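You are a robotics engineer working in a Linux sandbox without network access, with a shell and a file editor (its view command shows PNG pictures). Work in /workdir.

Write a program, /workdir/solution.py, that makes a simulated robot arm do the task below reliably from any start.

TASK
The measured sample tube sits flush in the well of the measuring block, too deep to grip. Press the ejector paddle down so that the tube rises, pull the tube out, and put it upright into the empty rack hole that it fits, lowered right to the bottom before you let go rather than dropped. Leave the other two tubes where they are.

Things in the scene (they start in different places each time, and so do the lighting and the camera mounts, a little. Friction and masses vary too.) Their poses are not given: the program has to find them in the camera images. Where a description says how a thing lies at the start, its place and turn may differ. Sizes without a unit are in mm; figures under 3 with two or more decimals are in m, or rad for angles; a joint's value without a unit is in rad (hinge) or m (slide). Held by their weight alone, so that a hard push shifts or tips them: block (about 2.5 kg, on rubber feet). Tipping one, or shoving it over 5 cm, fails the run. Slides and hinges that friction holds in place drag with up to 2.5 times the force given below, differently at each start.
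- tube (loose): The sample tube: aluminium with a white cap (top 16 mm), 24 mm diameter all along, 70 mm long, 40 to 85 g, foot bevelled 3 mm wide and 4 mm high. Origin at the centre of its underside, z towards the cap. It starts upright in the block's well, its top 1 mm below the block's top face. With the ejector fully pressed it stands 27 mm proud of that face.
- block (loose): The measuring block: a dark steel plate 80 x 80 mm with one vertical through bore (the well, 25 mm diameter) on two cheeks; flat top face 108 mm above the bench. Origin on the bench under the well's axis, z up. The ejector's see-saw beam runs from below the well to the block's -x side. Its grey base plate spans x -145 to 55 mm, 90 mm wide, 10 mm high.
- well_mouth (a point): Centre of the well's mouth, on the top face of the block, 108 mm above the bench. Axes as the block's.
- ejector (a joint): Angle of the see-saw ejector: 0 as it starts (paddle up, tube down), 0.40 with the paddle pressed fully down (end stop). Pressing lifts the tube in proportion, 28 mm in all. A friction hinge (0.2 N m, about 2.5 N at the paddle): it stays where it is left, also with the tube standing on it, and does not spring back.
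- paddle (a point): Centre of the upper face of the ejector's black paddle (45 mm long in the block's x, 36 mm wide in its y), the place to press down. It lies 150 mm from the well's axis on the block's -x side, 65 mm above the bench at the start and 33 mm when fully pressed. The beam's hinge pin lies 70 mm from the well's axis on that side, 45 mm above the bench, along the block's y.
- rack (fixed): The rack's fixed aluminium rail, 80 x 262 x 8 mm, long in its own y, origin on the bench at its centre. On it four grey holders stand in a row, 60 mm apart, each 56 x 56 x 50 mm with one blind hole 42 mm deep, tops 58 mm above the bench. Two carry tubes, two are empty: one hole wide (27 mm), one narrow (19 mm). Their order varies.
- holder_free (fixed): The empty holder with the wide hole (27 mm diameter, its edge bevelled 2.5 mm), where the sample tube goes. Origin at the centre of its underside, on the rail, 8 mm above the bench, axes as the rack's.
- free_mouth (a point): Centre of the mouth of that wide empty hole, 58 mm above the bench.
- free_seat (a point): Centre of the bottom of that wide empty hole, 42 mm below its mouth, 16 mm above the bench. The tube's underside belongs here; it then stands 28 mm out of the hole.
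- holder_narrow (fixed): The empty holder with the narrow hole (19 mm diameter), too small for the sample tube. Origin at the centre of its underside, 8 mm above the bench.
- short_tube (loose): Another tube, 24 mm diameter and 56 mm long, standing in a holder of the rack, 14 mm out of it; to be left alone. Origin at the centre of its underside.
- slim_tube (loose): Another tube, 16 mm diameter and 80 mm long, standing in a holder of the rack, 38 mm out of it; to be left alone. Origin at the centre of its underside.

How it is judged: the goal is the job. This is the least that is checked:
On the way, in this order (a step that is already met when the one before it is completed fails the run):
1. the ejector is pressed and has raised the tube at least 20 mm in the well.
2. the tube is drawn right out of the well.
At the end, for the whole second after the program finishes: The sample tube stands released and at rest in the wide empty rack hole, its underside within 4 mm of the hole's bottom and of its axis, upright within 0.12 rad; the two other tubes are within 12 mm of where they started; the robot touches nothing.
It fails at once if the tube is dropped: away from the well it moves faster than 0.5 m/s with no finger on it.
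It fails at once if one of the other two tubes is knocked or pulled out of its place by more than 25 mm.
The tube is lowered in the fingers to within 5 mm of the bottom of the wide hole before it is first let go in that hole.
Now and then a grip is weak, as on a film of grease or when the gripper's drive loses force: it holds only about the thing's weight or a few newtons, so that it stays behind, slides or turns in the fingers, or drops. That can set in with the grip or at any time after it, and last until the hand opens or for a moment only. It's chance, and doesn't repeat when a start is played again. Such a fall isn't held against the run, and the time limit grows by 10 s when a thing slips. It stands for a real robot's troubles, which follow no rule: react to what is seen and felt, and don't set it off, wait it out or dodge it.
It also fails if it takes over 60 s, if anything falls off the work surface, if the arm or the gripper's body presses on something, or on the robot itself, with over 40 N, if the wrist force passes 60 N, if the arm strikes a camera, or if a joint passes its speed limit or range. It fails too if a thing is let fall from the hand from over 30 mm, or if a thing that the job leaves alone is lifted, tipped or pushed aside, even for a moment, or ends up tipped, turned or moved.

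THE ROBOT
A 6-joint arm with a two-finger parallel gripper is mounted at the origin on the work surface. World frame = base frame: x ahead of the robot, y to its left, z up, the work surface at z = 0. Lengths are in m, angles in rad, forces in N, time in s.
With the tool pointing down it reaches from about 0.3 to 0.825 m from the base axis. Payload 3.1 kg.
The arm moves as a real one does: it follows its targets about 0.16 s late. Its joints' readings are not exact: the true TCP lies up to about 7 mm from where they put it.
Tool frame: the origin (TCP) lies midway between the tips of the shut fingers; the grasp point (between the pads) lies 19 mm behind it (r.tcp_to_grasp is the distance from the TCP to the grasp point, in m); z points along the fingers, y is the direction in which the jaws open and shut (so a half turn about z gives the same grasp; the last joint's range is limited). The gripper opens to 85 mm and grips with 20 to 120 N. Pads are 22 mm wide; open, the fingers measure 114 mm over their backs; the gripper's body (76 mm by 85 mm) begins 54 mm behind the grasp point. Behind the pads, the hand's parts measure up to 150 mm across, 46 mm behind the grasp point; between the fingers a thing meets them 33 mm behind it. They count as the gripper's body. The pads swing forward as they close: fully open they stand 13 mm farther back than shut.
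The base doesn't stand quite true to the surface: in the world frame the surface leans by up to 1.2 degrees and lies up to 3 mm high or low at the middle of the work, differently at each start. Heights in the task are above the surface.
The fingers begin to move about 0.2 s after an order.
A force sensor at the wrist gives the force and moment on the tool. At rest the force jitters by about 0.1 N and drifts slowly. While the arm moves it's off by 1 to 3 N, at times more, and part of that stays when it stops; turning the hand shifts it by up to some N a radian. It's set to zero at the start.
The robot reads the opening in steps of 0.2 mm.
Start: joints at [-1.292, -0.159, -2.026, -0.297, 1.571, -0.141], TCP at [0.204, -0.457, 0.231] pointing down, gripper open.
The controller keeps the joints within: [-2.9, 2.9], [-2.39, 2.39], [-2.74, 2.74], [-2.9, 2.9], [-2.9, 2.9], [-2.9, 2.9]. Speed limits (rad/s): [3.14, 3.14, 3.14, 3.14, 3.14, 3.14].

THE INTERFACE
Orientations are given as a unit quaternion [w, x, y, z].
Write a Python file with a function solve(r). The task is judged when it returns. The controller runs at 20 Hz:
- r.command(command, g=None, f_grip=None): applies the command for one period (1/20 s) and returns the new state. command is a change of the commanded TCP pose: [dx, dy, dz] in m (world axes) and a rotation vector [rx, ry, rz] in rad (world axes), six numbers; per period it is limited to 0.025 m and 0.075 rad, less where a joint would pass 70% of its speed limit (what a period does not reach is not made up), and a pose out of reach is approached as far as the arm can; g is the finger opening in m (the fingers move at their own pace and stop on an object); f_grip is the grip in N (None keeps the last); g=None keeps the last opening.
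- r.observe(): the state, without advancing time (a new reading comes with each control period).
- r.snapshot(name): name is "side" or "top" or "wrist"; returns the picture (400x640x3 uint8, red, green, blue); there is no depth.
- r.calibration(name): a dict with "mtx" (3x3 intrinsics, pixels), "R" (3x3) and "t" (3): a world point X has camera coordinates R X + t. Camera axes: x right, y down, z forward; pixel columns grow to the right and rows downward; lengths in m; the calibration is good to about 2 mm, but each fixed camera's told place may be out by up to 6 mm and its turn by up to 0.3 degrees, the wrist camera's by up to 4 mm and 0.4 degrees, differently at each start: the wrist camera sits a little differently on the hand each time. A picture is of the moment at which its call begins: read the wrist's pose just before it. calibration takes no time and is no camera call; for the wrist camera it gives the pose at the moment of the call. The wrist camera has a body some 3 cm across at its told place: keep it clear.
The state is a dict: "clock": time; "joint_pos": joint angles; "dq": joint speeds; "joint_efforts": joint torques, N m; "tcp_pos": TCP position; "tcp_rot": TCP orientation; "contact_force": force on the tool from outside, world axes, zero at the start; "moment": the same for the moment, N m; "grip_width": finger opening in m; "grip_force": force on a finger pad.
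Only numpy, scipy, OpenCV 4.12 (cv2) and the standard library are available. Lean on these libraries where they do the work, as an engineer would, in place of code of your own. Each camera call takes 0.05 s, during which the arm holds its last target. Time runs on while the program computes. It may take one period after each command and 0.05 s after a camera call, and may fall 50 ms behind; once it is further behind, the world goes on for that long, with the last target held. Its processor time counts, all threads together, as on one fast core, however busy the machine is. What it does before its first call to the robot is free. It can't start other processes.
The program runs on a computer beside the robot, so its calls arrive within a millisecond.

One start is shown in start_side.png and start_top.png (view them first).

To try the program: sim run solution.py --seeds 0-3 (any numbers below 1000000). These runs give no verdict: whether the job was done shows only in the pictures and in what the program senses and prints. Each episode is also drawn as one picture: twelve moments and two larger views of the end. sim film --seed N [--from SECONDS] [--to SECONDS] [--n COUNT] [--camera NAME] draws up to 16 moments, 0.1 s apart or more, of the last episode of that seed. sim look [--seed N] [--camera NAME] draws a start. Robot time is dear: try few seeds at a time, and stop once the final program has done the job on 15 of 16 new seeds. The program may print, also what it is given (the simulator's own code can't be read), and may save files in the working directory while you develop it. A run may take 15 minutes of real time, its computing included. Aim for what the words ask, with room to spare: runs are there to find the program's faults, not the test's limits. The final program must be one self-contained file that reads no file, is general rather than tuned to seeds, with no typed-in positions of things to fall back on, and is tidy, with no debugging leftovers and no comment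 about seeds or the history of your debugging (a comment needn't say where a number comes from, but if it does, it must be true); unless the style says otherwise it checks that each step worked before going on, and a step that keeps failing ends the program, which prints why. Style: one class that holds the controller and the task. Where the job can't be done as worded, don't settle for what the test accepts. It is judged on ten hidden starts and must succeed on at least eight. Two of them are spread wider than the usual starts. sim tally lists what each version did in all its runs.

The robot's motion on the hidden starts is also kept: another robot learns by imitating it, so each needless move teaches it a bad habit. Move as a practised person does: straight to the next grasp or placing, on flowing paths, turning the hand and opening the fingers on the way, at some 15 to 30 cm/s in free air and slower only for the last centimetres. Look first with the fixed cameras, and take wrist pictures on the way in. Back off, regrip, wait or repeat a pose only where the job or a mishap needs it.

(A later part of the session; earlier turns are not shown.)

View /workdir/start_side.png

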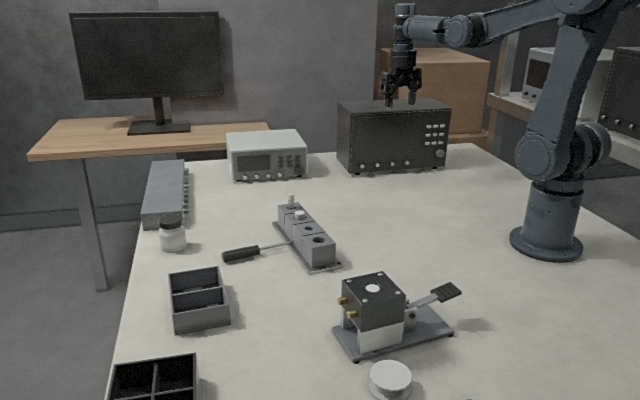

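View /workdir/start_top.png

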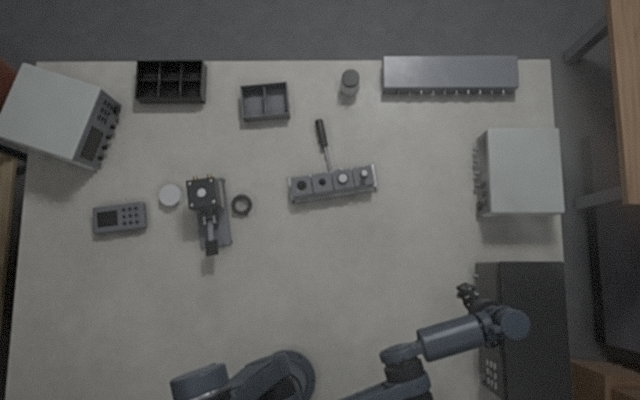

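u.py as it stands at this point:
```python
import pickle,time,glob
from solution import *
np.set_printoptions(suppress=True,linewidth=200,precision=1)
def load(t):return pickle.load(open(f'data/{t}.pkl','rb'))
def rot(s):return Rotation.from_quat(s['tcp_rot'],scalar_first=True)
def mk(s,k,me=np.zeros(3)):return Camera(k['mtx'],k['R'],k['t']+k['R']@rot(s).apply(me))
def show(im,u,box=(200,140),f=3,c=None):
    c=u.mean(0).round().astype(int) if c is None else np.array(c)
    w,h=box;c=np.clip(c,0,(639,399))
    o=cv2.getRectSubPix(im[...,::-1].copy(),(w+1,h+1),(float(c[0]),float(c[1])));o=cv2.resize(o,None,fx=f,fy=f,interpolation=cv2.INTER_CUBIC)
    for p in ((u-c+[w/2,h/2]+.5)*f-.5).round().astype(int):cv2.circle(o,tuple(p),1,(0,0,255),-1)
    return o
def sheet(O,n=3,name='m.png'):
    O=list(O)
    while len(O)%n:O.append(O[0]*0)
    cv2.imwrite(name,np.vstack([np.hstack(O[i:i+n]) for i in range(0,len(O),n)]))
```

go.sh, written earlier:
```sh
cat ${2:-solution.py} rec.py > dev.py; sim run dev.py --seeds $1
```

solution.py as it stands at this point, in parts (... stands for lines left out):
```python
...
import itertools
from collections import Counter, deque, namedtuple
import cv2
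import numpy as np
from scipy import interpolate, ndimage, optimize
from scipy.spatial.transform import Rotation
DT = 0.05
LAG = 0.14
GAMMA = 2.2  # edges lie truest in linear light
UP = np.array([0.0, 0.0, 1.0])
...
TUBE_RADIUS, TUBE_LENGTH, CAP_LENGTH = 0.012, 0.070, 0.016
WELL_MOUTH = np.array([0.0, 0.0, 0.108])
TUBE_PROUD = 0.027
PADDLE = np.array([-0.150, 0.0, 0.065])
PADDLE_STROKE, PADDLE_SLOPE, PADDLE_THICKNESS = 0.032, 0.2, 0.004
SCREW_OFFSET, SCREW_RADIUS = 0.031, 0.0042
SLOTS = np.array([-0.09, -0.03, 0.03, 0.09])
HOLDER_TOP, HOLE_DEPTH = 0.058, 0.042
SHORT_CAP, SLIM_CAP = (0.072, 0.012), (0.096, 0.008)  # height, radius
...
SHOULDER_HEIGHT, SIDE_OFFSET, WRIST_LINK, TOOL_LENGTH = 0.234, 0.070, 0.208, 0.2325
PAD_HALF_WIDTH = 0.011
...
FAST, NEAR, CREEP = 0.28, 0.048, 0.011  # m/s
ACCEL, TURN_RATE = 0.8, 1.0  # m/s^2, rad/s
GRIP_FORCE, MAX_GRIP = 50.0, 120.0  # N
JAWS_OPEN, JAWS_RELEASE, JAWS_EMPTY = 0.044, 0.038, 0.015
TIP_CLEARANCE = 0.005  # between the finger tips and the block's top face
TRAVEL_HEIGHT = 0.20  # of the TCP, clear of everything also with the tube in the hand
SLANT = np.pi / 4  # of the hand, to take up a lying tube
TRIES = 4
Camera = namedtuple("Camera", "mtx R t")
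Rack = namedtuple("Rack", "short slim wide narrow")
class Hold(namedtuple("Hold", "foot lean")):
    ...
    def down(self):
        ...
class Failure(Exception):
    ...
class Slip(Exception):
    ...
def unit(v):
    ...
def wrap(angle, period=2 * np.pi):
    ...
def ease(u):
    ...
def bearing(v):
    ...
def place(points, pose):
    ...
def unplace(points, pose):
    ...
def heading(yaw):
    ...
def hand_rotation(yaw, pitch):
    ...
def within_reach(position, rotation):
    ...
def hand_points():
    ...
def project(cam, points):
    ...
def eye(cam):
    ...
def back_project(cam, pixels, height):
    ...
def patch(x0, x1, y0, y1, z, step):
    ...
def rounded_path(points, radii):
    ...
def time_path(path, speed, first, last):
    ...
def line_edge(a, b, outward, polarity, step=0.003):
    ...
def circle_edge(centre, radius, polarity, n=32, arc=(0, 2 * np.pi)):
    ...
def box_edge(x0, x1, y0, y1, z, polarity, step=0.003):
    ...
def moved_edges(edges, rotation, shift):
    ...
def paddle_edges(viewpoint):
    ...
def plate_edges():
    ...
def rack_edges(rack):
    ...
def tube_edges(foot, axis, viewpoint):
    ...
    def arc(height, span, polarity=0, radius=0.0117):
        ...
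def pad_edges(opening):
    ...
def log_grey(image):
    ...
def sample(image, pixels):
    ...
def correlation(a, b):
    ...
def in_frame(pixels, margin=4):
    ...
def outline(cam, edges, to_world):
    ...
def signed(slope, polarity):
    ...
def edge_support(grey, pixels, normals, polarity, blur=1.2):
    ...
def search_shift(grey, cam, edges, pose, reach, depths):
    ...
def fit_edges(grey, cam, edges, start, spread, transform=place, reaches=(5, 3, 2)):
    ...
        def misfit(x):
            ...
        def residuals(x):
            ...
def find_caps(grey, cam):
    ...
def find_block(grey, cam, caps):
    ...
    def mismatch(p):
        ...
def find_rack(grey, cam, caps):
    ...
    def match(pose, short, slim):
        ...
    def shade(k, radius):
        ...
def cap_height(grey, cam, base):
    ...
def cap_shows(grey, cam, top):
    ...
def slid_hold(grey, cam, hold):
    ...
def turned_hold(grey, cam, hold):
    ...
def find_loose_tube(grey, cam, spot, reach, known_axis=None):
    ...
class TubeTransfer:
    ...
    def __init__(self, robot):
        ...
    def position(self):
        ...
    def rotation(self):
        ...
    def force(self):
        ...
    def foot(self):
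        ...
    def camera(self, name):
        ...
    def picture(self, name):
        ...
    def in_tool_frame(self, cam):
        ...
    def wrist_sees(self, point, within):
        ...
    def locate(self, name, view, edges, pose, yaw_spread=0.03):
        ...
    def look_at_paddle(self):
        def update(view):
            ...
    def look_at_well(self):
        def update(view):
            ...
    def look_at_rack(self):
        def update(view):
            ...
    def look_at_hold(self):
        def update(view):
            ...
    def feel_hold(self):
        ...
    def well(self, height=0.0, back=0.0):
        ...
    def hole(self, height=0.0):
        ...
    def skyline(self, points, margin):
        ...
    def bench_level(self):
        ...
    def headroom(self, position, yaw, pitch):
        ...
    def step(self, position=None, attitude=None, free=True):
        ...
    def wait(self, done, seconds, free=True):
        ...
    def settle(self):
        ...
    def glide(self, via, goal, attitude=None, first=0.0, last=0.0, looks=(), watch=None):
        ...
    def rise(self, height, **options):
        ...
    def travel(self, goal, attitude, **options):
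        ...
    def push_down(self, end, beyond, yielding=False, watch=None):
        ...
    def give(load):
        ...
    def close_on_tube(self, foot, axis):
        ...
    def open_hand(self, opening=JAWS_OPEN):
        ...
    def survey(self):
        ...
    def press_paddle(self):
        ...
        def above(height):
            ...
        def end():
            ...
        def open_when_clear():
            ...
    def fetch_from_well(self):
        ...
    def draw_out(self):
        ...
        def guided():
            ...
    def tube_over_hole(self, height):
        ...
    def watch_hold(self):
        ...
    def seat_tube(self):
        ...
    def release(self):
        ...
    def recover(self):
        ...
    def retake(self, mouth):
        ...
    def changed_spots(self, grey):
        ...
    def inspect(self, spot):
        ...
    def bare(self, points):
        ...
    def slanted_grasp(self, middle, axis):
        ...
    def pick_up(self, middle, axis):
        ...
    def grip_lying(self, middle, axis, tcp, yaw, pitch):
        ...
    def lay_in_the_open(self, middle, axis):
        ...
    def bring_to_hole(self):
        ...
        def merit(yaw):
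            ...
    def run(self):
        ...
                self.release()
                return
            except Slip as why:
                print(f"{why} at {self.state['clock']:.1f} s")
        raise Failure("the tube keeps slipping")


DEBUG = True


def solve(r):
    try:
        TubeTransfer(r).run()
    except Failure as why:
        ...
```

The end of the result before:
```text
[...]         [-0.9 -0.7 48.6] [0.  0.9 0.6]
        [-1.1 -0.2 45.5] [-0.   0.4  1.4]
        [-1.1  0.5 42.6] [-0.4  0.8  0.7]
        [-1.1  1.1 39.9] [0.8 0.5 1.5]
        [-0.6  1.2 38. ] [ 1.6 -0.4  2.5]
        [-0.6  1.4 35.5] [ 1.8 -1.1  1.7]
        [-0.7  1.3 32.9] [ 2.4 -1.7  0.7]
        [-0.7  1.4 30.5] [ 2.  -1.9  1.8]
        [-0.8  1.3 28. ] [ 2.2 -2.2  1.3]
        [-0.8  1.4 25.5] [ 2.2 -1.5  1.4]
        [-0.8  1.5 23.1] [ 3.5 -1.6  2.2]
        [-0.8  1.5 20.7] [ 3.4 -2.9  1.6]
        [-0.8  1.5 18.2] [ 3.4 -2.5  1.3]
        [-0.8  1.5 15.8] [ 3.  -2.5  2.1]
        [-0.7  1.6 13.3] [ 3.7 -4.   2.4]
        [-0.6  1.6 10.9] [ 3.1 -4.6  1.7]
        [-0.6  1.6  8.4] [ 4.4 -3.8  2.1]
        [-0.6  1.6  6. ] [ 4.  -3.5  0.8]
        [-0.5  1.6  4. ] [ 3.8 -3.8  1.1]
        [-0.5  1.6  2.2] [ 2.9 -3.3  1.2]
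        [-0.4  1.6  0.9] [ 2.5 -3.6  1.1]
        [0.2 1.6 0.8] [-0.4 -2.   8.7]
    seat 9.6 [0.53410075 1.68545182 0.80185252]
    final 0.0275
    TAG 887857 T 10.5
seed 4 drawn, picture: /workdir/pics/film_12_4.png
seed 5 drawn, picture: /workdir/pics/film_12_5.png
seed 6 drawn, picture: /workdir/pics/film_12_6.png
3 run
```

```bash
cd /workdir; sed -i 's/^DEBUG = True/DEBUG = False/' solution.py
cat > drop.py <<'E'

_feel=TubeTransfer.feel_hold
def _f(self):
    if not hasattr(self,'dropped') and np.linalg.norm((self.position-self.well())[:2])>0.05:
        self.dropped=1;self.opening=.04;self.n=0
    if getattr(self,'dropped',0)==1:
        if self.state['grip_width']>.026:self.dropped=2;raise Slip('forced')
        return True
    return _feel(self)
TubeTransfer.feel_hold=_f
E
cat solution.py drop.py > d1.py; sh go.sh 6 d1.py | grep -v -e slid -e turn
cat > t12.py <<'E'
from u import *
O=[]
for t,me,p,rk in(('r899946',[-1.5,-.5,4.1],[606,-237.3,10,3093],Rack(1,3,0,2)),('r776128',[.7,.5,2.9],[463,-320.3,2.6,-184],Rack(1,3,0,2)),('r885389',[-3.7,-3.2,.3],[605.5,-282.4,4,-2986],Rack(0,1,3,2))):
    d=load(t);p=np.array(p)/1e3;E=rack_edges(rk)
    for n,s,k,im in [x for x in d['S'] if x[1]['grip_width']<.03][-2:]:
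        cam=mk(s,k,np.array(me)/1e3);g=log_grey(im);q,sh=fit_edges(g,cam,E,p,(.01,.01,.004,.03));print(q*1e3,sh)
        O.append(show(im,project(cam,place(E[:,:3],q)),(300,130),3))
sheet(O,2)
E
python t12.py
```

View /workdir/m.png

```text
seed 6: ran (54.65 s, 0.7 s of it while the program computed)
  peaks (forces smoothed over 0.04 s; joint_speed as a share of its limit): {'wrist_N': 27.19, 'joint_speed': 0.35}
  printed:
    pads [-2.2  0.7 -1.8 -3.2] 1.0
    [ 0.60206713  0.17303655  0.         -0.06900151] [ 0.54371288 -0.18029123  0.         -0.25288848] Rack(short=1, slim=2, wide=3, narrow=0) 0.8877908186279021 0.8416139951804028
    paddle 2.45 [607.3 178.1  10.9 -76.4] 0.91
    paddle 2.7 [607.5 179.9   8.2 -73.2] 0.92
    paddle 2.95 [607.9 179.1   8.5 -75.7] 0.91
    press True 4.4 [ 2.58695659 -2.51342818  0.39354122] 1.4967786030241903
    plate 5.25 [608.5 177.8   9.9 -78.2] 0.76
    plate 5.5 [608.5 177.2   9.8 -77.8] 0.77
      proud 0.025
    plate 5.75 [608.9 176.7  10.  -76. ] 0.59
      proud 0.025500000000000002
    at grip [ 2.1 -0.4  1.3] [-0.9  4.7 -4.4]
    foot [-1.63192944  0.31742884 48.42532785] 48.86355221271515 [-0.06868127  0.03595573  0.52684557]
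    forced at 7.7 s
      spot [0.55636206 0.0235792  0.00999941] 0.1259804
      spot [0.44351392 0.16211567 0.00999941] 0.057212505
      spot [ 0.39453649 -0.51284334  0.00999941] 0.04420786
      loose 0.66 [0.56236206 0.0235792  0.02199941] [-0.40673664  0.91354546  0.        ]
      loose 0.54 [0.56036206 0.0215792  0.02199941] [-0.40673664  0.91354546  0.        ]
    touch [ 0.23811785 -0.15560649 -2.58546771]
    at grip [ 0.1 -0.2 -2.9] [-2.9  3.3 -6.2]
    foot [ 32.40546301  -0.46857285 -12.46991155] 50.81119243899593 [ 3.87728735 -1.78569725 -0.69052454]
      loose 0.62 [0.458      0.032      0.02199941] [-1.8369702e-16 -1.0000000e+00  0.0000000e+00]
      loose 0.63 [0.452      0.026      0.02199941] [-1.8369702e-16 -1.0000000e+00  0.0000000e+00]
    touch [ 0.07908131 -0.16121141 -4.69253473]
    at grip [-0.1 -0.1 -2.8] [-2.8  3.2 -5.7]
    foot [44.1521323   0.24677585 38.10413497] 49.00919032705872 [ 2.17540395 -0.13516712 -1.25870631]
    placing 1.5369450543635133 0.006876835329427617 Hold(foot=array([0.04415213, 0.        , 0.03810413]), lean=np.float64(0.7821160679459641))
    rack 40.3 [ 550.6 -175.8    9.5 -255.9] 0.51
    rack 40.55 [ 550.2 -175.8    8.2 -258.6] 0.51
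    rack 40.8 [ 549.7 -175.     8.4 -260.6] 0.4
    rack 41.05 [ 549.6 -175.2    7.8 -260.5] 0.44
    rack 41.3 [ 549.4 -175.3    7.6 -262.4] 0.49
    rack 41.55 [ 549.4 -175.3    7.5 -260.8] 0.54
    rack 41.75 [ 549.5 -175.3    7.6 -260.4] 0.54
    rack 42.0 [ 549.4 -175.3    7.5 -262. ] 0.57
    rack 42.25 [ 549.6 -175.5    7.2 -260.9] 0.5
    rack 42.5 [ 549.4 -175.5    6.6 -262.1] 0.53
    seat 43.35 [ 4.75644134 -1.74102228 38.20801493]
    rack 44.25 [ 549.2 -175.2    6.5 -262. ] 0.54
    rack 44.5 [ 549.2 -175.2    6.4 -261.7] 0.47
    seat 45.35 [ 3.8051305  -2.63240585 38.49383197]
    rack 46.25 [ 549.1 -175.2    6.4 -263. ] 0.56
    rack 46.5 [ 549.2 -175.5    6.2 -262.5] 0.48
    seat 47.3 [ 3.28409284  2.62894183 37.36194599]
    rack 48.2 [ 549.2 -175.1    6.5 -262.3] 0.55
    rack 48.45 [ 549.2 -175.4    6.3 -262.4] 0.51
    seat 49.35 [ 3.7223476  -7.11111399 39.52907975]
    rack 50.25 [ 549.2 -175.3    6.3 -261.9] 0.57
    rack 50.5 [ 549.2 -175.3    6.3 -262.4] 0.5
    seat 51.35 [ 1.33169926 -1.6500784  38.2818165 ]
    rack 52.3 [ 549.2 -174.9    6.5 -261.4] 0.54
    rack 52.55 [ 549.2 -175.4    6.3 -262.1] 0.49
    seat 53.35 [ 9.20430787 -3.64595886 38.92288484]
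    stopped: the tube does not go down into the hole
    TAG 887857 T 53.35
seed 6 drawn, picture: /workdir/pics/film_13_6.png
1 run
[ 606.5 -237.1   10.2 3091.1] 0.6142857142857143
[ 605.3 -237.7    9.6 3098.1] 0.5357142857142857
[ 462.9 -320.2    2.6 -184.3] 0.5571428571428572
[ 463.2 -320.5    2.6 -184.5] 0.5392857142857143
[  605.7  -282.4     5.1 -2987.1] 0.675
[  605.3  -282.4     4.8 -2987.8] 0.6178571428571429
```

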